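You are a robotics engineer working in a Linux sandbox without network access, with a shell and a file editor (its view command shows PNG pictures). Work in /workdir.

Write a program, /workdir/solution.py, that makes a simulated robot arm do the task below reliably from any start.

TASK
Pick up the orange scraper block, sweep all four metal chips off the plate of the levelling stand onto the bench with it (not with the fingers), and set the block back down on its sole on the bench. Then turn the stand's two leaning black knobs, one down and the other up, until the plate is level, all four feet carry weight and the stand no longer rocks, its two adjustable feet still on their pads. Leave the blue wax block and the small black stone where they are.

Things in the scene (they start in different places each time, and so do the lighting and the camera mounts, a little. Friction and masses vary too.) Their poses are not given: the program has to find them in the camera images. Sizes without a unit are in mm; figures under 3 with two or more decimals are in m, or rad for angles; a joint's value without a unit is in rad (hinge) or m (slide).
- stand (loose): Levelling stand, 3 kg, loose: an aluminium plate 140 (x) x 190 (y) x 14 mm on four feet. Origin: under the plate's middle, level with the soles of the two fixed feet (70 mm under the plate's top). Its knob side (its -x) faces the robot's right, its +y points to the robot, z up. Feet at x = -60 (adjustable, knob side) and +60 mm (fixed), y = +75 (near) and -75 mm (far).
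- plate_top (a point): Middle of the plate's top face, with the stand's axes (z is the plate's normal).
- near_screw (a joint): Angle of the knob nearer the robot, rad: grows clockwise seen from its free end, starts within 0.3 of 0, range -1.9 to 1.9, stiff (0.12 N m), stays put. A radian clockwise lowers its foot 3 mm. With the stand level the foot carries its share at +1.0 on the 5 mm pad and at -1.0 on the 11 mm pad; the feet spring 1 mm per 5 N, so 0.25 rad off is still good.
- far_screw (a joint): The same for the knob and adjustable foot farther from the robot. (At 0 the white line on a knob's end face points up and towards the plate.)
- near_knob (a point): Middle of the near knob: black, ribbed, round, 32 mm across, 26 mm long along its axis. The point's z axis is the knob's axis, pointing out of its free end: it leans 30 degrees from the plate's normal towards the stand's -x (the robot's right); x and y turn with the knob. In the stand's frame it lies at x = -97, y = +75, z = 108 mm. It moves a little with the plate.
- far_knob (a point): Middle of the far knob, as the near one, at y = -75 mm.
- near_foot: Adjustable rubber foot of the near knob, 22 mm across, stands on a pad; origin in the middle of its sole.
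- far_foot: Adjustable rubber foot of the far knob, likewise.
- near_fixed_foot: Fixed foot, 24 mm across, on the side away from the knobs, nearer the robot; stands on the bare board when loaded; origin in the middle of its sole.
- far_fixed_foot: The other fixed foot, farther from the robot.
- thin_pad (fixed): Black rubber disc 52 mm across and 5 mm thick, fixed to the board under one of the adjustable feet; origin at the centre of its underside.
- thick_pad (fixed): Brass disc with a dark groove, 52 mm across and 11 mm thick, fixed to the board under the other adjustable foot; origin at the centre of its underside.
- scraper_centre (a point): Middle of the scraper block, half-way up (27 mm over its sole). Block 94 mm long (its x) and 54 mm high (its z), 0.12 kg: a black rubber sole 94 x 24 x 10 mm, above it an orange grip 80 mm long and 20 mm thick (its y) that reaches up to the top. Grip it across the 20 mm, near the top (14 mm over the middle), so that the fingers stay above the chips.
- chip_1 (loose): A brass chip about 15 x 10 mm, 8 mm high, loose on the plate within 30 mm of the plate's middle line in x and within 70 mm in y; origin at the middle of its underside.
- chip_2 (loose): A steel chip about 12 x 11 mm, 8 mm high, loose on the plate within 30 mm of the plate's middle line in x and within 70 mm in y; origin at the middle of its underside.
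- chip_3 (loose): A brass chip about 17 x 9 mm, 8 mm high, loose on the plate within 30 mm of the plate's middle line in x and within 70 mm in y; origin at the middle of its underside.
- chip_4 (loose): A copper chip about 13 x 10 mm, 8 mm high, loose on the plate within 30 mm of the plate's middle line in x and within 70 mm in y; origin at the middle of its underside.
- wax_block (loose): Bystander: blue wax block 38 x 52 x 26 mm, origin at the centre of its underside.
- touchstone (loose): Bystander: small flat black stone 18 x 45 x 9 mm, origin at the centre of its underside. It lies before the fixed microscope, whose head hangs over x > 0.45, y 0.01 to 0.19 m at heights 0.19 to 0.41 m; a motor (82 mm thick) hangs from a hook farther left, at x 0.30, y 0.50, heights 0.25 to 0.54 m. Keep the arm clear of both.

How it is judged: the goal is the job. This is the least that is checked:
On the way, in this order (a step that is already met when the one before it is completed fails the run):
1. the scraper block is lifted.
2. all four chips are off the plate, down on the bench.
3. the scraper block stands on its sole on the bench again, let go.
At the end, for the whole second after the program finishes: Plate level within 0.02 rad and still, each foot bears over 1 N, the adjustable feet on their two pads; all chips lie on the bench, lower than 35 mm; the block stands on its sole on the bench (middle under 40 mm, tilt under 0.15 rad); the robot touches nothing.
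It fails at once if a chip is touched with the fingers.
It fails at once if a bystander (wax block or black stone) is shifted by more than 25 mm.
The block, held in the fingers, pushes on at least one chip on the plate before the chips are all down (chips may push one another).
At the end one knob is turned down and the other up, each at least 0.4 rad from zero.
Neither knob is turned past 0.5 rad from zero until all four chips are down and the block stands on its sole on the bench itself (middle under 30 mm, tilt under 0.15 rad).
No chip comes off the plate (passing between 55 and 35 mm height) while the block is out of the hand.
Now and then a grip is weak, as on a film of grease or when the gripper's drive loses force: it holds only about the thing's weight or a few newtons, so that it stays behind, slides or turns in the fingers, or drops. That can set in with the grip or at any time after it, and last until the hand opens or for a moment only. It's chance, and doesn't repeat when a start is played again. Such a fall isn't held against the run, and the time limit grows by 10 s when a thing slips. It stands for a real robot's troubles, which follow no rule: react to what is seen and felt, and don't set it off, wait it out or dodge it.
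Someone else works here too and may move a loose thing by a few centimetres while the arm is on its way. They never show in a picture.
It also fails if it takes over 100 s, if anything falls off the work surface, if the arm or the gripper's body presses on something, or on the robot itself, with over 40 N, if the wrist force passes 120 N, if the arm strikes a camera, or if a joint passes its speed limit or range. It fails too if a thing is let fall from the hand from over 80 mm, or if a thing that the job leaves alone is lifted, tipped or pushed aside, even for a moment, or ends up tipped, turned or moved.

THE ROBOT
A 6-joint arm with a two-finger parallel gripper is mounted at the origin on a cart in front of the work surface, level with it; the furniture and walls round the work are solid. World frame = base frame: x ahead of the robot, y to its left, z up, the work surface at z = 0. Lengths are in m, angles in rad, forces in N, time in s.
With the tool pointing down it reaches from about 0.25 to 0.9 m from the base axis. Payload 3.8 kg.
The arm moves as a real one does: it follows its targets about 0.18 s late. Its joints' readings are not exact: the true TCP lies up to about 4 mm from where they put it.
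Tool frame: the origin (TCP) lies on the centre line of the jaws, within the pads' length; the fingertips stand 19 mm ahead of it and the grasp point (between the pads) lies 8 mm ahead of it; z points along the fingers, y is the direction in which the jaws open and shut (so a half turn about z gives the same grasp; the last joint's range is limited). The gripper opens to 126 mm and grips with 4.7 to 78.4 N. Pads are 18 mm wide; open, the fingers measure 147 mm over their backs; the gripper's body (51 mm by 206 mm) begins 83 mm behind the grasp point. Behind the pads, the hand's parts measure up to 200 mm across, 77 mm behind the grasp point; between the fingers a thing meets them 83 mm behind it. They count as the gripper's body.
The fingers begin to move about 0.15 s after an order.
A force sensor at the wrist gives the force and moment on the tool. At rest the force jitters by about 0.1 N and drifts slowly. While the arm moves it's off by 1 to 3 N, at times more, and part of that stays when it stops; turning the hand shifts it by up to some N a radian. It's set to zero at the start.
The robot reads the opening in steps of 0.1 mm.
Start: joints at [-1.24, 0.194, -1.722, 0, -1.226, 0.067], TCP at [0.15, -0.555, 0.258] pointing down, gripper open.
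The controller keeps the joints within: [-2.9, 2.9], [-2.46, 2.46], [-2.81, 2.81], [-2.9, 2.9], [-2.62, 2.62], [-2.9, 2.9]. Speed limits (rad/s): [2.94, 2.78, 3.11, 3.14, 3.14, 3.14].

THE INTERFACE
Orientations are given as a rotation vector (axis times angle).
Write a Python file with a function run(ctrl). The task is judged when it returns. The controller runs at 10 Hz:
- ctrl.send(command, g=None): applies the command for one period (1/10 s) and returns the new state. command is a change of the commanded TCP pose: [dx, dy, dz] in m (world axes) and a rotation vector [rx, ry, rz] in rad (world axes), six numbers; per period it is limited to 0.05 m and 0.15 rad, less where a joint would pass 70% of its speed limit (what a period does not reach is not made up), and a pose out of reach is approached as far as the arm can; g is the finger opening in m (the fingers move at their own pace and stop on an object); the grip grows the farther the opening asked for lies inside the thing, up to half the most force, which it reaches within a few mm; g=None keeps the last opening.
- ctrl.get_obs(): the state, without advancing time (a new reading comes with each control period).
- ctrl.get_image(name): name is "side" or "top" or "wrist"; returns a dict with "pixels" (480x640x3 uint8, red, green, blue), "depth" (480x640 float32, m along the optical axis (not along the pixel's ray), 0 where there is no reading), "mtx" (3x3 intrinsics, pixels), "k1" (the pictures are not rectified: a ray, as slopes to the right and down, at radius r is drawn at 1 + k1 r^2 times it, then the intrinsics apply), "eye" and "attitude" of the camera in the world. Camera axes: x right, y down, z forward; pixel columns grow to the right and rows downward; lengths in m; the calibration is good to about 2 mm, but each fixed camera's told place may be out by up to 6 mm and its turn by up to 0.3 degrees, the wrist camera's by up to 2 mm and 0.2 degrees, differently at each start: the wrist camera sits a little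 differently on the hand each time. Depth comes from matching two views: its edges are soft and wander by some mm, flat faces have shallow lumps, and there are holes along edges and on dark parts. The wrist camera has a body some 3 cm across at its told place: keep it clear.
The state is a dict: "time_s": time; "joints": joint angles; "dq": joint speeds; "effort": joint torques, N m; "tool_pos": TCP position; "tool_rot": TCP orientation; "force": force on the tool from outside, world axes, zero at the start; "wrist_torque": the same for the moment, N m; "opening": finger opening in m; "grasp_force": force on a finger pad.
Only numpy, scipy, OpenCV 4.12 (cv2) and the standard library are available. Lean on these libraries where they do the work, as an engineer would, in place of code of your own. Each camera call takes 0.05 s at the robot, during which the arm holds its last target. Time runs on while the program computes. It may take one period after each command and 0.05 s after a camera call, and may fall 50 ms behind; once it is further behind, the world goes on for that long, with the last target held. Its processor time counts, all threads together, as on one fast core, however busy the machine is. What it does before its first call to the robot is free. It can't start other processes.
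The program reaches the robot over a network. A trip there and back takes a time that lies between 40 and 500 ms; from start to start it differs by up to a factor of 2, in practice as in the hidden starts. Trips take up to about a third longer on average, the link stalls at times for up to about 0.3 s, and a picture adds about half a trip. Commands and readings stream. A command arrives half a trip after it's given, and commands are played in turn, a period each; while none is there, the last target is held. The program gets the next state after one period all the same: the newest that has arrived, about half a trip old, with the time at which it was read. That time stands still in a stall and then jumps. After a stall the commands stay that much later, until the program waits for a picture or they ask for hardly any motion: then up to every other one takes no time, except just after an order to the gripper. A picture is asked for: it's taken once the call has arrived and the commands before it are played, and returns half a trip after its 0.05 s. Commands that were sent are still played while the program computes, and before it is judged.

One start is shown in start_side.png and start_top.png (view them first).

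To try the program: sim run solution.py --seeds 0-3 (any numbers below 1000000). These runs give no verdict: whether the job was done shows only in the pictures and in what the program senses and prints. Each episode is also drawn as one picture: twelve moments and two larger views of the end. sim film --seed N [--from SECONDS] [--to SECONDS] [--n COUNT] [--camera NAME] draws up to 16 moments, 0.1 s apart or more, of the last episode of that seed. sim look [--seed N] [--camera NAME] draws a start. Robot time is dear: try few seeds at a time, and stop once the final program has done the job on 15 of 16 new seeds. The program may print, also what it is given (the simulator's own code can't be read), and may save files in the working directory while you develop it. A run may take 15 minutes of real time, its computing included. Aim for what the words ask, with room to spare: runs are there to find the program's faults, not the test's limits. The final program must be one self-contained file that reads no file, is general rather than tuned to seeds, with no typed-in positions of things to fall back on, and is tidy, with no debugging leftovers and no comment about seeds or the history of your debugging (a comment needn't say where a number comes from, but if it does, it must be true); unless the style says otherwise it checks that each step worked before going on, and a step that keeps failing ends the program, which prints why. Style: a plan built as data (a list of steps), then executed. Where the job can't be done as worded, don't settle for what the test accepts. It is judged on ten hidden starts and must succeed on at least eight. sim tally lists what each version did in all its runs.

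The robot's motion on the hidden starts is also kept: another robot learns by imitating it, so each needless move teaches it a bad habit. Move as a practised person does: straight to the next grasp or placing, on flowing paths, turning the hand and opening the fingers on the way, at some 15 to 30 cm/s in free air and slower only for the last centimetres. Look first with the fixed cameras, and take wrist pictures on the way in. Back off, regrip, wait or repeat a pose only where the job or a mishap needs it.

View /workdir/start_side.png

View /workdir/start_top.png

```bash
cd /workdir; ls -la; sim --help; sim run --help; sim film --help; sim look --help; nproc; python -V
```

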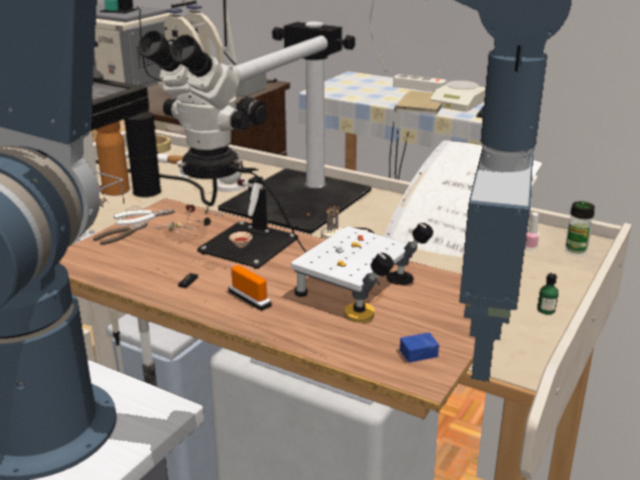

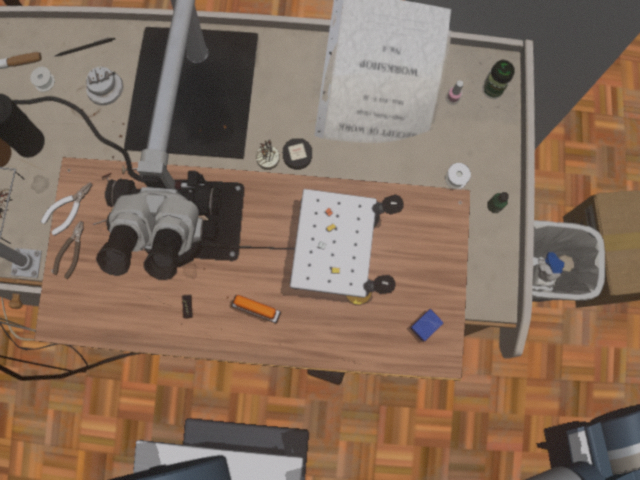

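```text
total 888
drwxr-xr-x  3 agent agent   4096 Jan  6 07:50 .
drwxr-xr-x 23 root  root    4096 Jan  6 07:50 ..
drwxr-xr-x  2 agent agent   4096 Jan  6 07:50 pics
-rw-r--r--  1 agent agent 444419 Jan  1  1970 start_side.png
-rw-r--r--  1 agent agent 447203 Jan  1  1970 start_top.png
usage: sim [-h] {run,look,film,tally} ...

positional arguments:
  {run,look,film,tally}

options:
  -h, --help            show this help message and exit
usage: sim run [-h] [--seeds SEEDS] [--film] program

positional arguments:
  program

options:
  -h, --help     show this help message and exit
  --seeds SEEDS
  --film
usage: sim film [-h] [--seed SEED] [--from START] [--to STOP] [--n N]
                [--camera CAMERA]

options:
  -h, --help       show this help message and exit
  --seed SEED
  --from START
  --to STOP
  --n N
  --camera CAMERA
usage: sim look [-h] [--seed SEED] [--camera CAMERA]

options:
  -h, --help       show this help message and exit
  --seed SEED
  --camera CAMERA
4
Python 3.13.15
```

```bash
cd /workdir; mkdir -p data; cat > grab.py <<'E'
import numpy as np, pickle, time, os
def run(ctrl):
    d={}
    o=ctrl.get_obs(); print(o)
    for n in ("top","side","wrist"):
        d[n]=ctrl.get_image(n); print(n, ctrl.get_obs()["time_s"], {k:v for k,v in d[n].items() if k not in("pixels","depth")})
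    d['obs']=o
    for i in range(5): print(ctrl.send([0]*6)['time_s'])
    pickle.dump(d,open("data/g_%d.pkl"%time.time_ns(),"wb"))
E
sim run grab.py --seeds 0-5; ls data pics
```

```text
seed 0: ran (2.54 s, 0.23 s of it while the program computed)
  peaks (forces smoothed over 0.04 s; joint_speed as a share of its limit): {'wrist_N': 0.06, 'joint_speed': 0.0}
  printed:
    {'time_s': 0.0, 'joints': array([-1.23980109e+00,  1.94212727e-01, -1.72328598e+00,  7.63956891e-05,
           -1.22569970e+00,  6.71955571e-02]), 'dq': array([ 3.26897936e-04,  2.76478005e-04,  9.98912577e-03, -2.94524338e-04,
            9.57838517e-04,  7.20692809e-06]), 'effort': array([ 2.02186850e-02, -5.10333847e+01,  3.43014073e+01, -9.07508409e-01,
           -1.24782468e-02,  9.67295130e-03]), 'tool_pos': array([ 0.14978643, -0.55464905,  0.25667114]), 'tool_rot': array([-2.49352636e+00,  1.90944207e+00,  2.03799425e-03]), 'force': array([0., 0., 0.]), 'wrist_torque': array([-3.34623054e-05, -4.70825328e-04,  2.84807137e-04]), 'grasp_force': 0.0, 'opening': 0.126208}
    top 0.35 {'mtx': array([[729.4349003 ,   0.        , 300.95134354],
           [  0.        , 729.4349003 , 247.22391149],
           [  0.        ,   0.        ,   1.        ]]), 'k1': -0.24606717096844935, 'eye': array([ 0.27398447, -0.12303597,  1.37860289]), 'attitude': array([-2.11113793,  2.12077226, -0.21556619])}
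    side 0.5167 {'mtx': array([[762.47600874,   0.        , 332.20430038],
           [  0.        , 762.47600874, 237.83471047],
           [  0.        ,   0.        ,   1.        ]]), 'k1': 0.0029469716016859012, 'eye': array([-0.51442559, -0.73241631,  0.66880737]), 'attitude': array([-1.78919149,  1.07761877, -0.64641247])}
    wrist 0.6667 {'mtx': array([[425.66735286,   0.        , 325.02364793],
           [  0.        , 425.66735286, 235.38227576],
           [  0.        ,   0.        ,   1.        ]]), 'k1': -0.04061451263689771, 'eye': array([ 0.16519256, -0.63556442,  0.41731771]), 'attitude': array([ 0.40364299, -3.0495676 , -0.42530484])}
    0.7667
    0.8667
    0.9667
    1.0667
    1.1667
seed 1: ran (2.33 s)
  peaks (forces smoothed over 0.04 s; joint_speed as a share of its limit): {'wrist_N': 0.06, 'joint_speed': 0.0}
  printed:
    {'time_s': 0.0, 'joints': array([-1.23979905e+00,  1.94214600e-01, -1.72328883e+00,  7.43607916e-05,
           -1.22569913e+00,  6.72009645e-02]), 'dq': array([-1.75598877e-04,  6.30703213e-04,  1.00962997e-02, -2.23409856e-05,
            2.35613030e-03,  6.41242510e-04]), 'effort': array([ 2.54368968e-02, -5.10649392e+01,  3.43133171e+01, -9.03934826e-01,
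            1.41125990e-02,  2.24561430e-02]), 'tool_pos': array([ 0.14978655, -0.55464771,  0.25666879]), 'tool_rot': array([-2.49352325e+00,  1.90944498e+00,  2.04508725e-03]), 'force': array([0., 0., 0.]), 'wrist_torque': array([0.00545713, 0.00363788, 0.00205631]), 'grasp_force': 0.0, 'opening': 0.126208}
    top 0.1333 {'mtx': array([[729.4349003 ,   0.        , 300.95134354],
           [  0.        , 729.4349003 , 247.22391149],
           [  0.        ,   0.        ,   1.        ]]), 'k1': -0.24606717096844935, 'eye': array([ 0.2737607 , -0.13372657,  1.37411914]), 'attitude': array([-2.11095074,  2.15085633, -0.19464664])}
    side 0.3 {'mtx': array([[762.47600874,   0.        , 332.20430038],
           [  0.        , 762.47600874, 237.83471047],
           [  0.        ,   0.        ,   1.        ]]), 'k1': 0.0029469716016859012, 'eye': array([-0.49684329, -0.72742471,  0.69200993]), 'attitude': array([-1.82445305,  1.08626263, -0.64294003])}
    wrist 0.45 {'mtx': array([[425.66735286,   0.        , 325.02364793],
           [  0.        , 425.66735286, 235.38227576],
           [  0.        ,   0.        ,   1.        ]]), 'k1': -0.04061451263689771, 'eye': array([ 0.16519243, -0.63556437,  0.41731631]), 'attitude': array([ 0.40364257, -3.04956777, -0.42530508])}
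    0.5583
    0.6583
    0.7583
    0.8583
    0.95
seed 2: ran (2.51 s, 0.16 s of it while the program computed)
  peaks (forces smoothed over 0.04 s; joint_speed as a share of its limit): {'wrist_N': 0.06, 'joint_speed': 0.0}
  printed:
    {'time_s': 0.0, 'joints': array([-1.23979630e+00,  1.94214670e-01, -1.72328752e+00,  7.62050506e-05,
           -1.22570135e+00,  6.72026046e-02]), 'dq': array([-0.00026621,  0.00017702,  0.0111789 ,  0.00027008,  0.00200403,
           -0.0005271 ]), 'effort': array([ 2.03051301e-02, -5.10861505e+01,  3.43004670e+01, -9.07988118e-01,
           -1.02947816e-02, -1.72859870e-02]), 'tool_pos': array([ 0.14978858, -0.55464701,  0.25666929]), 'tool_rot': array([-2.49352214e+00,  1.90944317e+00,  2.04486277e-03]), 'force': array([0., 0., 0.]), 'wrist_torque': array([-8.37731873e-05,  7.92802240e-04,  5.97846978e-04]), 'grasp_force': 0.0, 'opening': 0.126208}
    top 0.2917 {'mtx': array([[729.4349003 ,   0.        , 300.95134354],
           [  0.        , 729.4349003 , 247.22391149],
           [  0.        ,   0.        ,   1.        ]]), 'k1': -0.24606717096844935, 'eye': array([ 0.26003262, -0.14125113,  1.40298811]), 'attitude': array([-2.08384705,  2.14682045, -0.202592  ])}
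    side 0.4583 {'mtx': array([[762.47600874,   0.        , 332.20430038],
           [  0.        , 762.47600874, 237.83471047],
           [  0.        ,   0.        ,   1.        ]]), 'k1': 0.0029469716016859012, 'eye': array([-0.49176422, -0.73247736,  0.687097  ]), 'attitude': array([-1.79627356,  1.05345821, -0.6346268 ])}
    wrist 0.6167 {'mtx': array([[425.66735286,   0.        , 325.02364793],
           [  0.        , 425.66735286, 235.38227576],
           [  0.        ,   0.        ,   1.        ]]), 'k1': -0.04061451263689771, 'eye': array([ 0.16519341, -0.63556599,  0.41731438]), 'attitude': array([ 0.40364258, -3.04956753, -0.42530483])}
    0.7167
    0.825
    0.925
    1.0167
    1.125
seed 3: ran (2.33 s)
  peaks (forces smoothed over 0.04 s; joint_speed as a share of its limit): {'wrist_N': 0.06, 'joint_speed': 0.0}
  printed:
    {'time_s': 0.0, 'joints': array([-1.23979828e+00,  1.94214302e-01, -1.72328956e+00,  7.59727280e-05,
           -1.22569638e+00,  6.71998873e-02]), 'dq': array([-0.00038588,  0.00086567,  0.01079634,  0.00041473,  0.00142018,
           -0.00035646]), 'effort': array([ 1.64956201e-04, -5.11217875e+01,  3.42950458e+01, -8.80991473e-01,
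            1.06042768e-03, -3.40319645e-03]), 'tool_pos': array([ 0.14978762, -0.55464793,  0.25666852]), 'tool_rot': array([-2.49352451e+00,  1.90944337e+00,  2.04073183e-03]), 'force': array([0., 0., 0.]), 'wrist_torque': array([-0.0042961 ,  0.00067289,  0.00327502]), 'grasp_force': 0.0, 'opening': 0.126208}
    top 0.125 {'mtx': array([[729.4349003 ,   0.        , 300.95134354],
           [  0.        , 729.4349003 , 247.22391149],
           [  0.        ,   0.        ,   1.        ]]), 'k1': -0.24606717096844935, 'eye': array([ 0.27528293, -0.14167726,  1.39790502]), 'attitude': array([-2.10954092,  2.13665314, -0.19179545])}
    side 0.2833 {'mtx': array([[762.47600874,   0.        , 332.20430038],
           [  0.        , 762.47600874, 237.83471047],
           [  0.        ,   0.        ,   1.        ]]), 'k1': 0.0029469716016859012, 'eye': array([-0.51481161, -0.73493409,  0.68379351]), 'attitude': array([-1.83814636,  1.023082  , -0.66863324])}
    wrist 0.45 {'mtx': array([[425.66735286,   0.        , 325.02364793],
           [  0.        , 425.66735286, 235.38227576],
           [  0.        ,   0.        ,   1.        ]]), 'k1': -0.04061451263689771, 'eye': array([ 0.16519285, -0.63556482,  0.41731652]), 'attitude': array([ 0.4036427 , -3.04956745, -0.42530604])}
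    0.55
    0.65
    0.75
    0.85
    0.95
seed 4: ran (2.44 s)
  peaks (forces smoothed over 0.04 s; joint_speed as a share of its limit): {'wrist_N': 0.06, 'joint_speed': 0.0}
  printed:
    {'time_s': 0.0, 'joints': array([-1.23979857e+00,  1.94214686e-01, -1.72328809e+00,  7.76119398e-05,
           -1.22569870e+00,  6.71997479e-02]), 'dq': array([-0.00011589,  0.00067468,  0.01051013, -0.00031645,  0.00122835,
            0.00018006]), 'effort': array([ 1.61085798e-02, -5.11048210e+01,  3.42949380e+01, -8.98445529e-01,
           -3.18148852e-02, -1.31203565e-02]), 'tool_pos': array([ 0.14978791, -0.55464774,  0.25666893]), 'tool_rot': array([-2.49352227e+00,  1.90944305e+00,  2.04101805e-03]), 'force': array([0., 0., 0.]), 'wrist_torque': array([ 0.00076209, -0.00142537,  0.00667003]), 'grasp_force': 0.0, 'opening': 0.126208}
    top 0.15 {'mtx': array([[729.4349003 ,   0.        , 300.95134354],
           [  0.        , 729.4349003 , 247.22391149],
           [  0.        ,   0.        ,   1.        ]]), 'k1': -0.24606717096844935, 'eye': array([ 0.27595077, -0.13551984,  1.37071688]), 'attitude': array([-2.03460887,  2.19250765, -0.21773212])}
    side 0.3417 {'mtx': array([[762.47600874,   0.        , 332.20430038],
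           [  0.        , 762.47600874, 237.83471047],
           [  0.        ,   0.        ,   1.        ]]), 'k1': 0.0029469716016859012, 'eye': array([-0.50782616, -0.72615431,  0.69257202]), 'attitude': array([-1.81901707,  1.05387019, -0.67648331])}
    wrist 0.5333 {'mtx': array([[425.66735286,   0.        , 325.02364793],
           [  0.        , 425.66735286, 235.38227576],
           [  0.        ,   0.        ,   1.        ]]), 'k1': -0.04061451263689771, 'eye': array([ 0.16519216, -0.63556381,  0.41731632]), 'attitude': array([ 0.40364316, -3.04956765, -0.42530477])}
    0.6417
    0.7333
    0.8333
    0.9333
    1.0417
seed 5: ran (2.42 s)
  peaks (forces smoothed over 0.04 s; joint_speed as a share of its limit): {'wrist_N': 0.06, 'joint_speed': 0.0}
  printed:
    {'time_s': 0.0, 'joints': array([-1.23979813e+00,  1.94212519e-01, -1.72328863e+00,  7.28551755e-05,
           -1.22569831e+00,  6.71971792e-02]), 'dq': array([ 1.60982291e-04,  1.26950089e-03,  1.03625513e-02, -6.40660148e-04,
            1.78768807e-03, -4.21819050e-06]), 'effort': array([ 1.84887860e-02, -5.11489240e+01,  3.42708359e+01, -8.87354552e-01,
           -3.82733491e-02,  1.12505800e-02]), 'tool_pos': array([ 0.14978678, -0.55464821,  0.25667015]), 'tool_rot': array([-2.49353053e+00,  1.90944023e+00,  2.04225950e-03]), 'force': array([0., 0., 0.]), 'wrist_torque': array([-0.00641918, -0.0022577 , -0.00054765]), 'grasp_force': 0.0, 'opening': 0.126208}
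    top 0.1333 {'mtx': array([[729.4349003 ,   0.        , 300.95134354],
           [  0.        , 729.4349003 , 247.22391149],
           [  0.        ,   0.        ,   1.        ]]), 'k1': -0.24606717096844935, 'eye': array([ 0.25036989, -0.13533531,  1.40072508]), 'attitude': array([-2.07147427,  2.15093844, -0.22164847])}
    side 0.325 {'mtx': array([[762.47600874,   0.        , 332.20430038],
           [  0.        , 762.47600874, 237.83471047],
           [  0.        ,   0.        ,   1.        ]]), 'k1': 0.0029469716016859012, 'eye': array([-0.48588746, -0.7376187 ,  0.67789016]), 'attitude': array([-1.8134572 ,  1.04385904, -0.6196773 ])}
    wrist 0.5167 {'mtx': array([[425.66735286,   0.        , 325.02364793],
           [  0.        , 425.66735286, 235.38227576],
           [  0.        ,   0.        ,   1.        ]]), 'k1': -0.04061451263689771, 'eye': array([ 0.16519351, -0.63556595,  0.41731493]), 'attitude': array([ 0.40364277, -3.04956762, -0.42530593])}
    0.6083
    0.7167
    0.8083
    0.9167
    1.0083
seed 0 drawn, picture: /workdir/pics/film_6_0.png
seed 1 drawn, picture: /workdir/pics/film_6_1.png
seed 2 drawn, picture: /workdir/pics/film_6_2.png
seed 3 drawn, picture: /workdir/pics/film_6_3.png
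seed 4 drawn, picture: /workdir/pics/film_6_4.png
seed 5 drawn, picture: /workdir/pics/film_6_5.png
6 run
data:
g_1799221899386656999.pkl
g_1799221899514034744.pkl
g_1799221900133405897.pkl
g_1799221900573002983.pkl
g_1799221906194111983.pkl
g_1799221906305456224.pkl

pics:
film_6_0.png
film_6_1.png
film_6_2.png
film_6_3.png
film_6_4.png
film_6_5.png
```

```bash
cd /workdir; cat > v.py <<'E'
import pickle,glob,cv2,numpy as np
from scipy.spatial.transform import Rotation as R
fs=sorted(glob.glob('data/g_*.pkl'))
D=[pickle.load(open(f,'rb')) for f in fs]
def cloud(im):
    K=im['mtx'];v,u=np.mgrid[:480,:640]
    xd=(u-K[0,2])/K[0,0];yd=(v-K[1,2])/K[1,1];x,y=xd,yd
    for _ in range(15):
        s=1+im['k1']*(x*x+y*y);x,y=xd/s,yd/s
    P=np.dstack([x,y,np.ones_like(x)])*im['depth'][...,None]
    return P@R.from_rotvec(im['attitude']).as_matrix().T+im['eye']
if __name__=='__main__':
  rows=[];rows2=[];rs=[]
  for d in D:
    im=d['top'];P=cloud(im)
    c=cv2.resize(im['pixels'][130:390,150:500,::-1],None,fx=1.8,fy=1.8,interpolation=cv2.INTER_CUBIC)
    z=np.clip((P[...,2]+.02)/.16*255,0,255).astype('u1');z=cv2.applyColorMap(z,cv2.COLORMAP_TURBO);z[im['depth']==0]=0
    rows.append(c);rows2.append(cv2.resize(z[130:390,150:500],None,fx=1.8,fy=1.8,interpolation=0))
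    rs.append(cv2.resize(d['side']['pixels'][170:400,160:490,::-1],None,fx=2,fy=2,interpolation=cv2.INTER_CUBIC))
  for n,r in(('a',rows),('b',rows2),('c',rs)):cv2.imwrite(n+'.png',np.vstack([np.hstack(r[:3]),np.hstack(r[3:])]))
  cv2.imwrite('w.png',D[0]['wrist']['pixels'][...,::-1])
  o=D[0]['obs'];Rt=R.from_rotvec(o['tool_rot']);w=D[0]['wrist']
  print(Rt.as_matrix(),Rt.inv().apply(w['eye']-o['tool_pos']),(Rt.inv()*R.from_rotvec(w['attitude'])).as_matrix())
E
python v.py
```

View /workdir/a.png

View /workdir/b.png

View /workdir/c.png

View /workdir/w.png

View /workdir/pics/film_6_0.png

```text
[[ 2.60725287e-01 -9.65412927e-01 -4.53856758e-04]
 [-9.65411696e-01 -2.60725680e-01  1.54195936e-03]
 [-1.60695961e-03  3.61308247e-05 -9.99998708e-01]] [ 0.08187526  0.00622925 -0.16077813] [[-5.93665792e-04 -9.62283062e-01 -2.72049546e-01]
 [ 9.99999817e-01 -5.38475933e-04 -2.77520823e-04]
 [ 1.20561455e-04 -2.72049661e-01  9.62283206e-01]]
```

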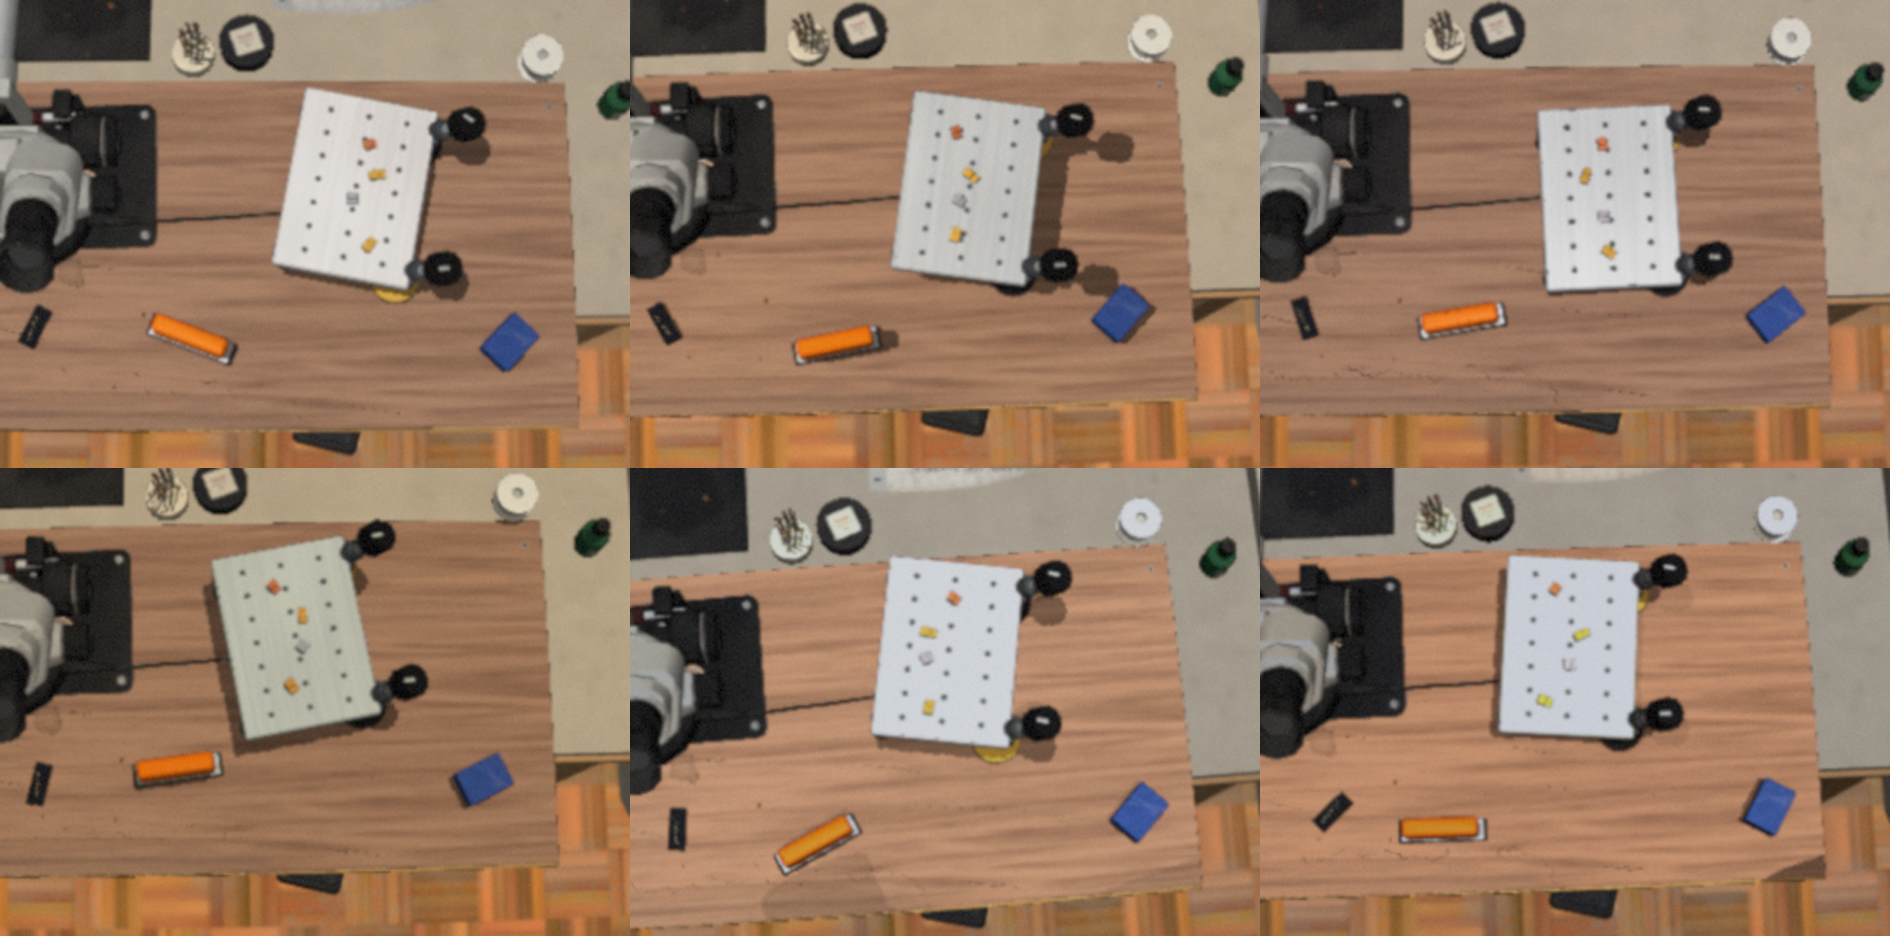

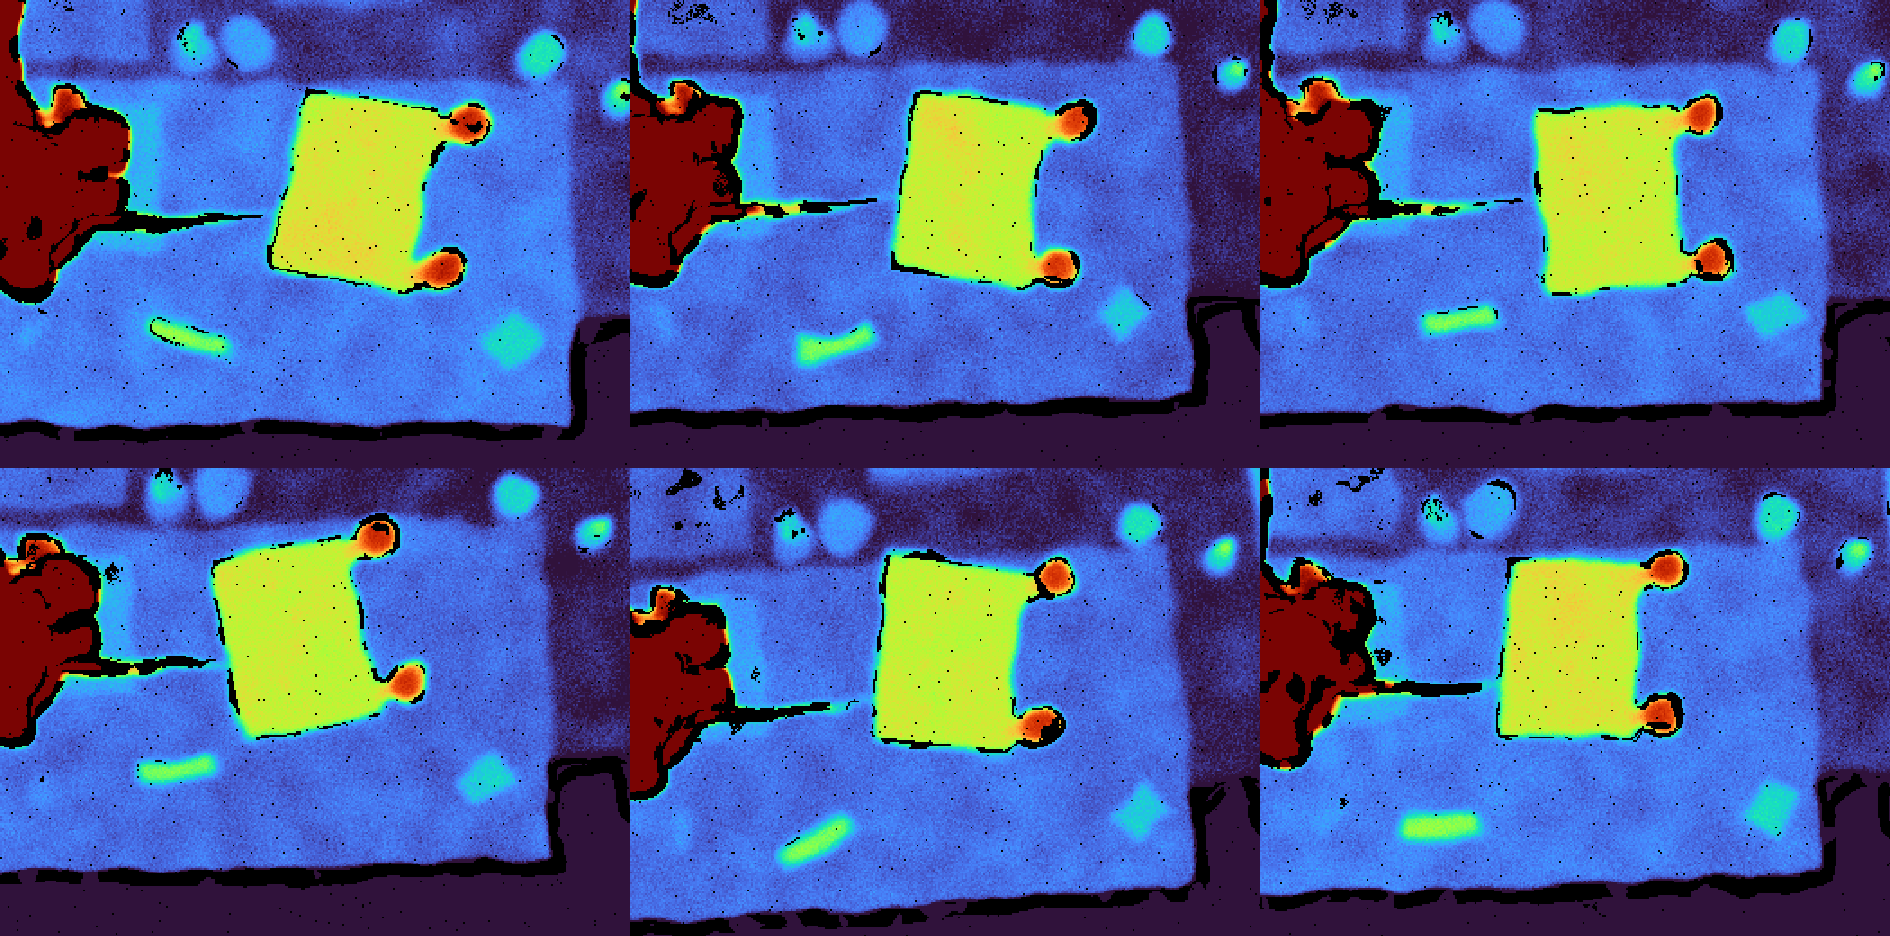

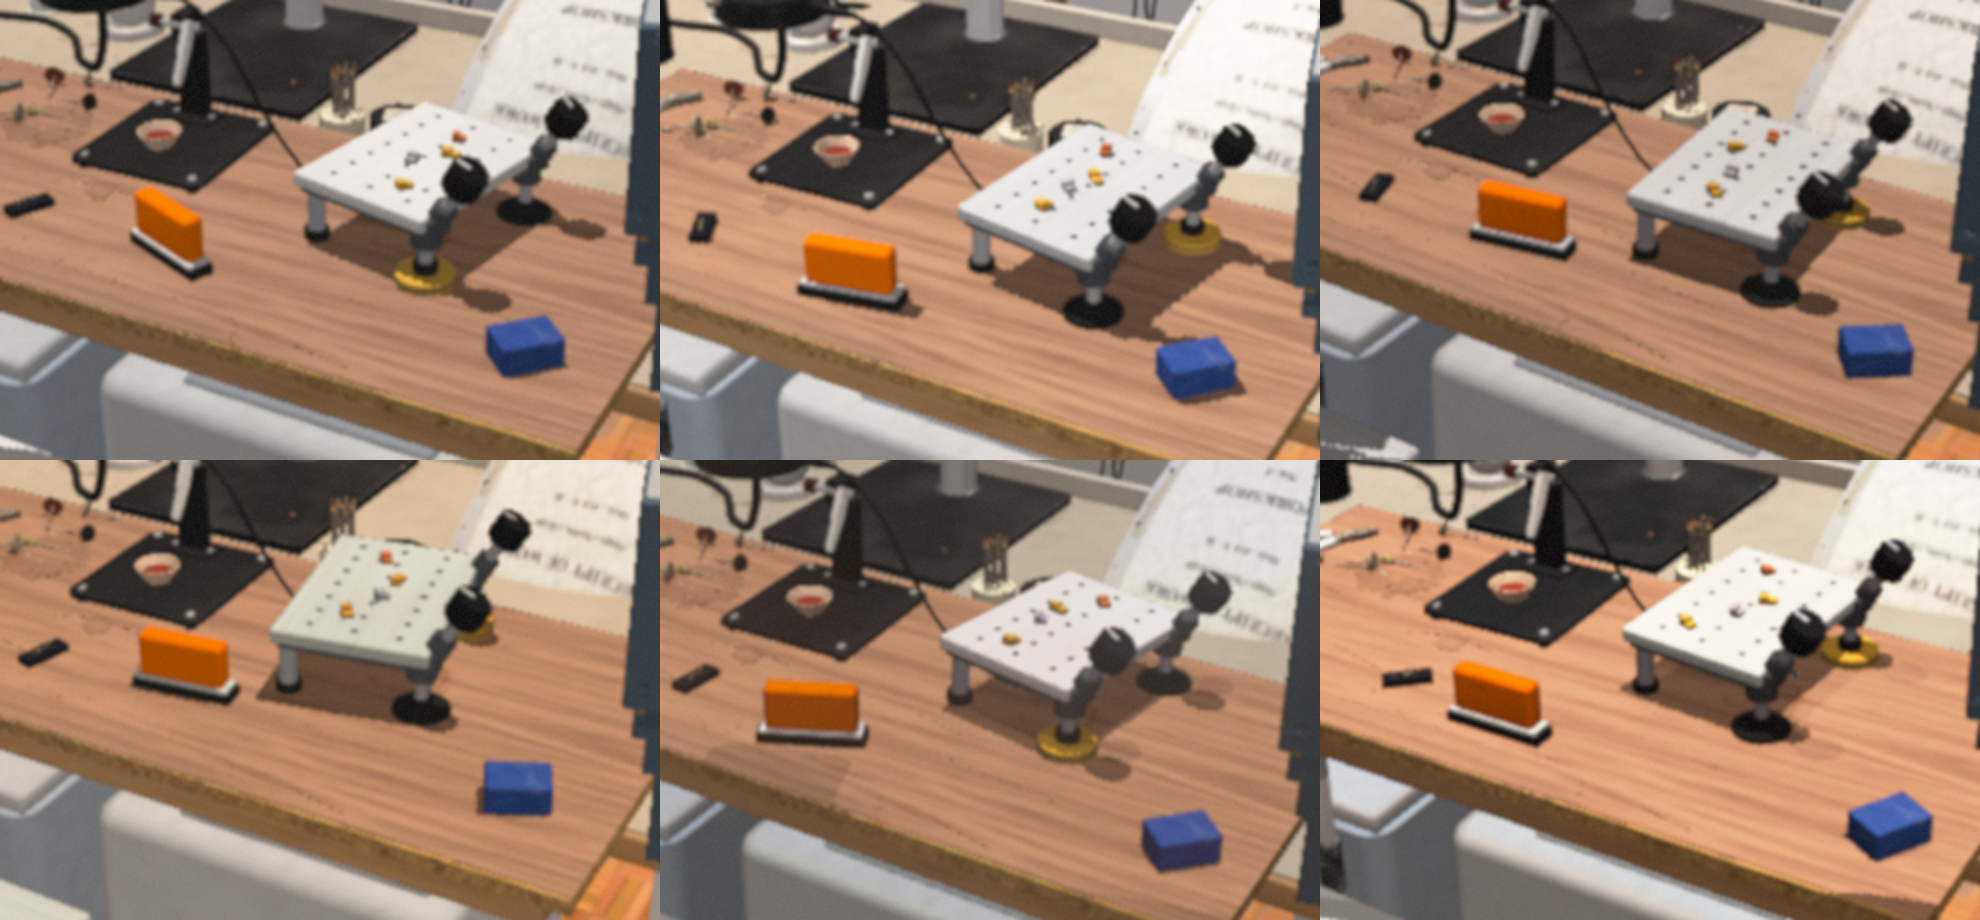

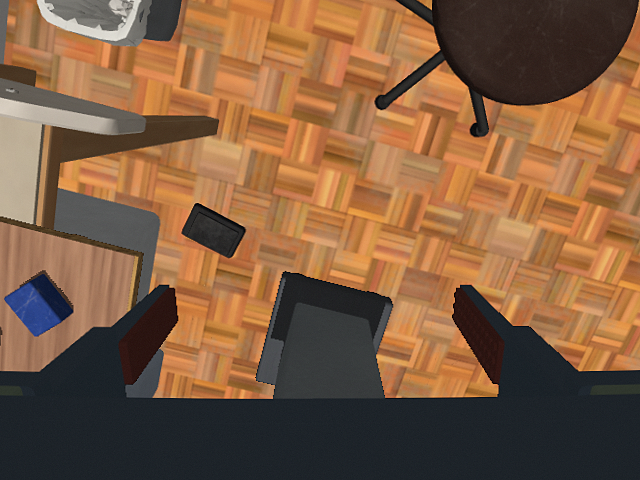

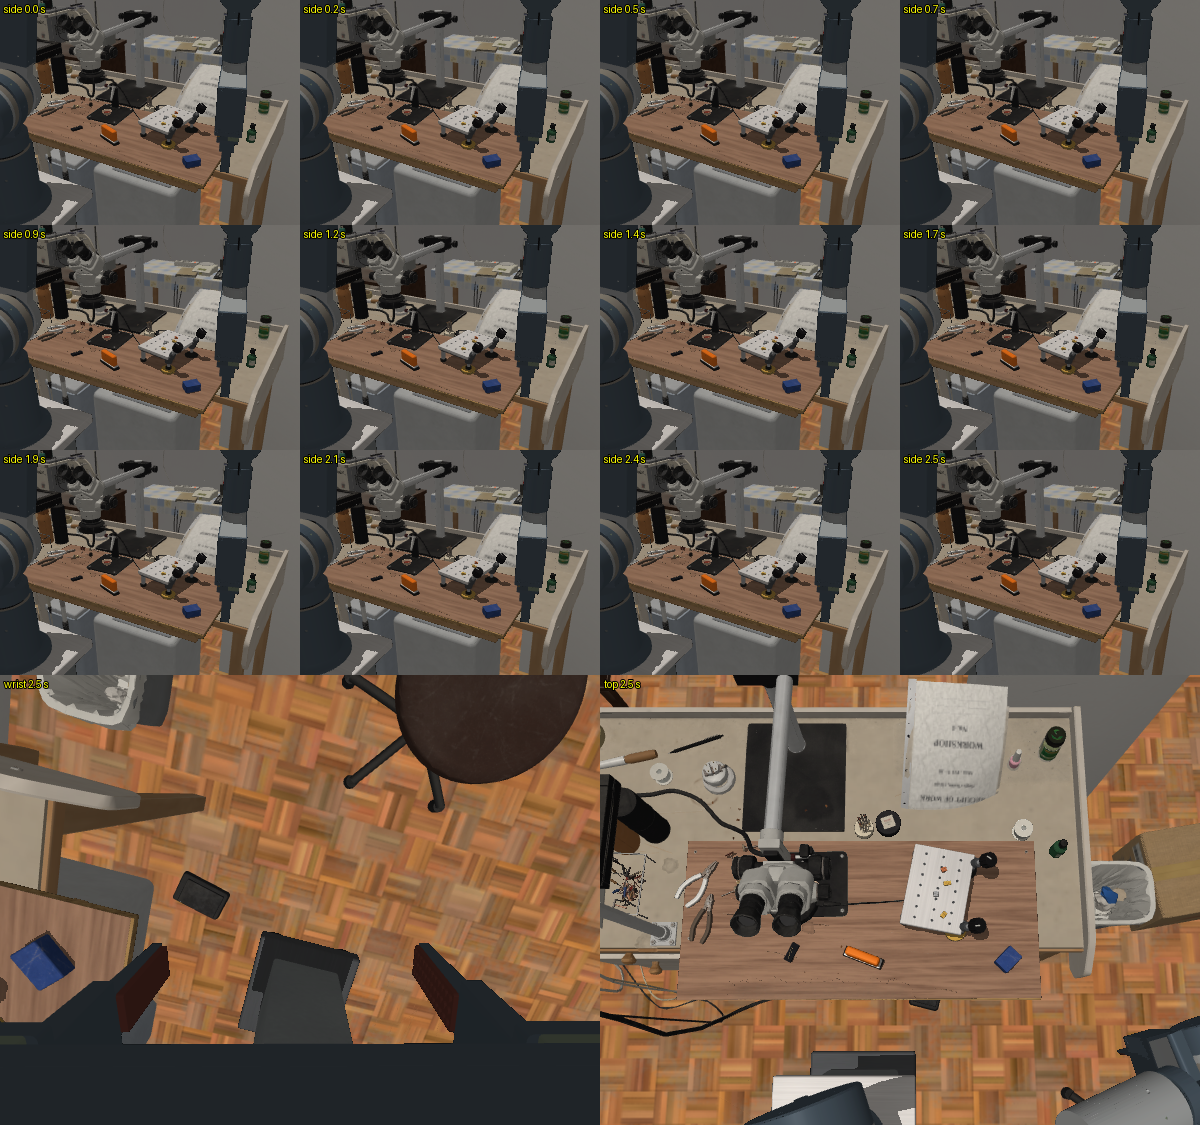

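```bash
cd /workdir; cat > v2.py <<'E'
from v import *
for d in D:
    im=d['top'];P=cloud(im);hsv=cv2.cvtColor(im['pixels'],cv2.COLOR_RGB2HSV);ok=im['depth']>0
    m=(ok&(abs(P[...,2]-.072)<.015)&(hsv[...,1]<50)&(hsv[...,2]>110)&(P[...,0]<.68)&(P[...,0]>.3)&(abs(P[...,1]+.18)<.15))
    print(cv2.minAreaRect(P[m][:,:2].astype('f4')),np.median(P[m][:,2]),np.median(hsv[m],axis=0))
    m=ok&(hsv[...,0]<22)&(hsv[...,1]>200)&(hsv[...,2]>120)&(P[...,2]>.02)&(P[...,2]<.07)&(abs(P[...,1])<.15)&(P[...,0]<.5)
    print('  scr',P[m].mean(0),np.median(hsv[m],axis=0))
    b=ok&(abs(P[...,2])<.012)&(hsv[...,1]>70)&(abs(P[...,1]+.1)<.2);print('  board',np.percentile(P[b],[.3,50,99.7],axis=0).round(3).tolist(),np.median(hsv[b],axis=0))
d=D[0]
import matplotlib; matplotlib.use('Agg'); import matplotlib.pyplot as plt
f,a=plt.subplots(1,2,figsize=(18,9))
for n in('top','side'):
    P=cloud(d[n])[d[n]['depth']>0];m=(P[:,0]>.25)&(P[:,0]<.8)&(P[:,1]>-.6)&(P[:,1]<.3)&(P[:,2]>-.03);P=P[m];P=P[np.argsort(P[:,2])]
    a[0].scatter(-P[:,1],P[:,0],c=P[:,2],s=2,vmin=0,vmax=.4,cmap='turbo');m=P[:,0]<.58;a[1].scatter(-P[m,1],P[m,2],c=P[m,0],s=2,vmin=.3,vmax=.6,cmap='turbo')
for x in a:x.grid();x.set_aspect(1)
plt.tight_layout();plt.savefig('a.png')
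E
python v2.py
cat > ex.py <<'E'
import numpy as np, pickle, time, cv2
from scipy.spatial.transform import Rotation as R
def cloud(im):
    K=im['mtx'];v,u=np.mgrid[:480,:640]
    xd=(u-K[0,2])/K[0,0];yd=(v-K[1,2])/K[1,1];x,y=xd,yd
    for _ in range(8):
        s=1+im['k1']*(x*x+y*y);x,y=xd/s,yd/s
    P=np.dstack([x,y,np.ones_like(x)])*im['depth'][...,None]
    return P@R.from_rotvec(im['attitude']).as_matrix().T+im['eye']
def run(ctrl):
    L=[];S=[]
    def pic(n,tag):
        im=ctrl.get_image(n);L.append((tag,n,im,ctrl.get_obs()));return im
    im=pic('top','start');P=cloud(im);hsv=cv2.cvtColor(im['pixels'],cv2.COLOR_RGB2HSV);ok=im['depth']>0
    m=(ok&(abs(P[...,2]-.072)<.015)&(hsv[...,1]<50)&(hsv[...,2]>110)&(P[...,0]<.68)&(P[...,0]>.3)&(abs(P[...,1]+.18)<.15))
    def rect(m):
        q=P[m][:,:2];c=q.mean(0);e=np.linalg.eigh(np.cov(q.T))[1][:,1];return np.r_[c,0],np.arctan2(e[1],e[0])
    c,a=rect(m);a=(a+np.pi/2)%np.pi-np.pi/2;Rs=R.from_euler('z',a+np.pi/2)
    s,b=rect(ok&(hsv[...,0]<22)&(hsv[...,1]>200)&(hsv[...,2]>120)&(P[...,2]>.02)&(P[...,2]<.07)&(abs(P[...,1])<.15)&(P[...,0]<.5));b=b%np.pi
    down=R.from_euler('y',np.pi)
    o=ctrl.get_obs();st=[o['tool_pos'].copy(),R.from_rotvec(o['tool_rot'])]
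    def go(p,r,g=None,tag=None):
        dp=p-st[0];dr=(r*st[1].inv()).as_rotvec();n=int(max(np.linalg.norm(dp)/.018,np.linalg.norm(dr)/.06,5))
        t=np.linspace(0,1,n+1);w=np.diff(t*t*(3-2*t))
        for k in w:S.append(ctrl.send(np.r_[dp*k,dr*k],g))
        st[:]=[p,r]
        pic('wrist',tag+'_mov')
        for k in range(6):S.append(o:=ctrl.send(np.zeros(6)))
        print(tag,(o['tool_pos']-p).round(4),(R.from_rotvec(o['tool_rot'])*r.inv()).as_rotvec().round(4),o['joints'].round(2),o['force'].round(1))
        pic('wrist',tag)
    go(c+Rs.apply([0,.13,.24]),Rs*down,.06,'over')
    go(s+[0,-.02,.12],R.from_euler('z',b)*down,.06,'scr');pic('top','scr');pic('side','scr')
    go(s+[0,-.05,.2],R.from_euler('z',b)*down,.06,'up')
    Rk=Rs*R.from_euler('y',-np.pi/6);ax=Rk.apply([0,0,1])
    go(c+Rs.apply([-.097,.075,.108])+ax*.08,Rk*down,.06,'near')
    go(c+Rs.apply([-.097,.075,.108])+ax*.05,Rk*R.from_euler('z',1)*down,.06,'near1')
    go(c+Rs.apply([-.097,-.075,.108])+ax*.05,Rk*R.from_euler('z',-1)*down,.06,'far-1')
    pickle.dump((L,S),open("data/e_%d.pkl"%time.time_ns(),"wb"))
E
sim run ex.py --seeds 3-4
```

```text
((0.5677416324615479, -0.2146090865135193), (0.14616680145263672, 0.19430911540985107), 77.98655700683594) 0.07274052285884802 [ 15.  10. 220.]
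  scr [ 0.41782178 -0.04075536  0.04664301] [ 14. 220. 234.]
  board [[0.329, -0.299, -0.009], [0.447, -0.083, 0.004], [0.703, 0.098, 0.012]] [ 12. 101. 155.]
((0.5516536235809326, -0.21329982578754425), (0.14888447523117065, 0.19134274125099182), 80.37512969970703) 0.06874317952860376 [ 24.   5. 195.]
  scr [ 0.39390938 -0.06284544  0.04552751] [ 14. 233. 229.]
  board [[0.331, -0.299, -0.01], [0.452, -0.079, 0.0], [0.706, 0.098, 0.011]] [ 12. 106. 161.]
((0.5395046472549438, -0.217809796333313), (0.1922389715909958, 0.14129826426506042), 2.088123321533203) 0.07029132864449106 [120.   1. 207.]
  scr [ 0.41627025 -0.06066983  0.04544402] [ 13. 216. 234.]
  board [[0.324, -0.299, -0.01], [0.446, -0.082, 0.002], [0.7, 0.098, 0.011]] [ 11.  98. 155.]
((0.5544213056564331, -0.16625256836414337), (0.19034208357334137, 0.14023444056510925), 10.009682655334473) 0.06851160433643178 [ 30.  23. 184.]
  scr [ 0.42353028 -0.04128748  0.04377078] [ 13. 235. 221.]
  board [[0.322, -0.299, -0.011], [0.44, -0.074, 0.001], [0.848, 0.098, 0.012]] [ 12. 114. 153.]
((0.5724195837974548, -0.19668209552764893), (0.1407477706670761, 0.19140741229057312), 79.59060668945312) 0.06825615244600902 [105.   9. 215.]
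  scr [ 0.38939998 -0.0472571   0.0463067 ] [ 16. 214. 206.]
  board [[0.321, -0.299, -0.01], [0.441, -0.082, 0.001], [0.692, 0.098, 0.012]] [ 12. 104. 180.]
((0.5681940317153931, -0.1832287609577179), (0.13702115416526794, 0.19009290635585785), 84.62461853027344) 0.07261391468138534 [111.  14. 213.]
  scr [ 0.38431219 -0.03977824  0.05209595] [ 16. 216. 201.]
  board [[0.325, -0.299, -0.01], [0.442, -0.082, 0.004], [0.698, 0.098, 0.012]] [ 12. 113. 179.]
seed 3: ran (17.55 s, 0.16 s of it while the program computed)
  peaks (forces smoothed over 0.04 s; joint_speed as a share of its limit): {'wrist_N': 1.92, 'joint_speed': 0.31}; upsets: ['scraper was moved 25 mm at 2.3 s']
  printed:
    over [-0.0003 -0.0001  0.0003] [ 0.     -0.0001 -0.0012] [-0.41 -0.03 -2.    0.   -1.17  1.13] [-0.  -0.4 -0.3]
    scr [ 0.0002 -0.0005  0.0008] [-0.0012 -0.0009 -0.0003] [-0.1   0.04 -2.2  -0.   -0.9   1.31] [-0.1  0.  -0.4]
    up [-0.0003 -0.     -0.0001] [-0.0011  0.0009  0.0006] [-0.17 -0.06 -2.11 -0.   -1.09  1.24] [ 0.1 -0.2 -0.4]
    near [-0.0003 -0.0001  0.0007] [-0.0011 -0.0002 -0.0001] [-0.78  0.55 -1.46  0.35 -1.53  0.67] [-0.1 -0.1 -0.4]
    near1 [-0.      0.      0.0005] [-0.0002 -0.0004 -0.0001] [-0.77  0.56 -1.51  0.36 -1.47 -0.34] [-0.3 -0.3 -0.3]
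    far-1 [0.     0.     0.0004] [-0.0005  0.0002  0.0002] [-0.64  0.77 -1.16  0.4  -1.55  1.83] [ 0.3 -0.4 -0.3]
seed 4: ran (18.27 s)
  peaks (forces smoothed over 0.04 s; joint_speed as a share of its limit): {'wrist_N': 1.86, 'joint_speed': 0.31}
  printed:
    over [-0.0002 -0.0001  0.0003] [ 0.0001 -0.     -0.0011] [-0.31 -0.   -1.97  0.   -1.17  1.37] [ 0.2  0.2 -0. ]
    scr [ 0.0002 -0.0006  0.0006] [-0.0012 -0.0007 -0.0006] [-0.07 -0.02 -2.26 -0.   -0.9   1.07] [0.4 0.2 0.2]
    up [-0.0003 -0.     -0.0001] [-0.0012  0.0007  0.0008] [-0.15 -0.13 -2.18 -0.   -1.09  0.99] [ 0.4 -0.   0.1]
    near [-0.      0.0002  0.0006] [-0.0009 -0.0002  0.0006] [-0.76  0.49 -1.54  0.41 -1.45  0.8 ] [ 0.5 -0.2 -0.1]
    near1 [0.     0.     0.0005] [-0.0002 -0.0003 -0.0001] [-0.74  0.51 -1.59  0.42 -1.4  -0.21] [ 0.2 -0.  -0.1]
    far-1 [0.     0.     0.0004] [-0.0004  0.0002  0.0002] [-0.63  0.74 -1.21  0.45 -1.48  1.94] [-0.2  0.4  0. ]
seed 3 drawn, picture: /workdir/pics/film_8_3.png
seed 4 drawn, picture: /workdir/pics/film_8_4.png
2 run
Traceback (most recent call last):
  File "/workdir/v2.py", line 10, in <module>
    import matplotlib; matplotlib.use('Agg'); import matplotlib.pyplot as plt
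    ^^^^^^^^^^^^^^^^^
ModuleNotFoundError: No module named 'matplotlib'
```

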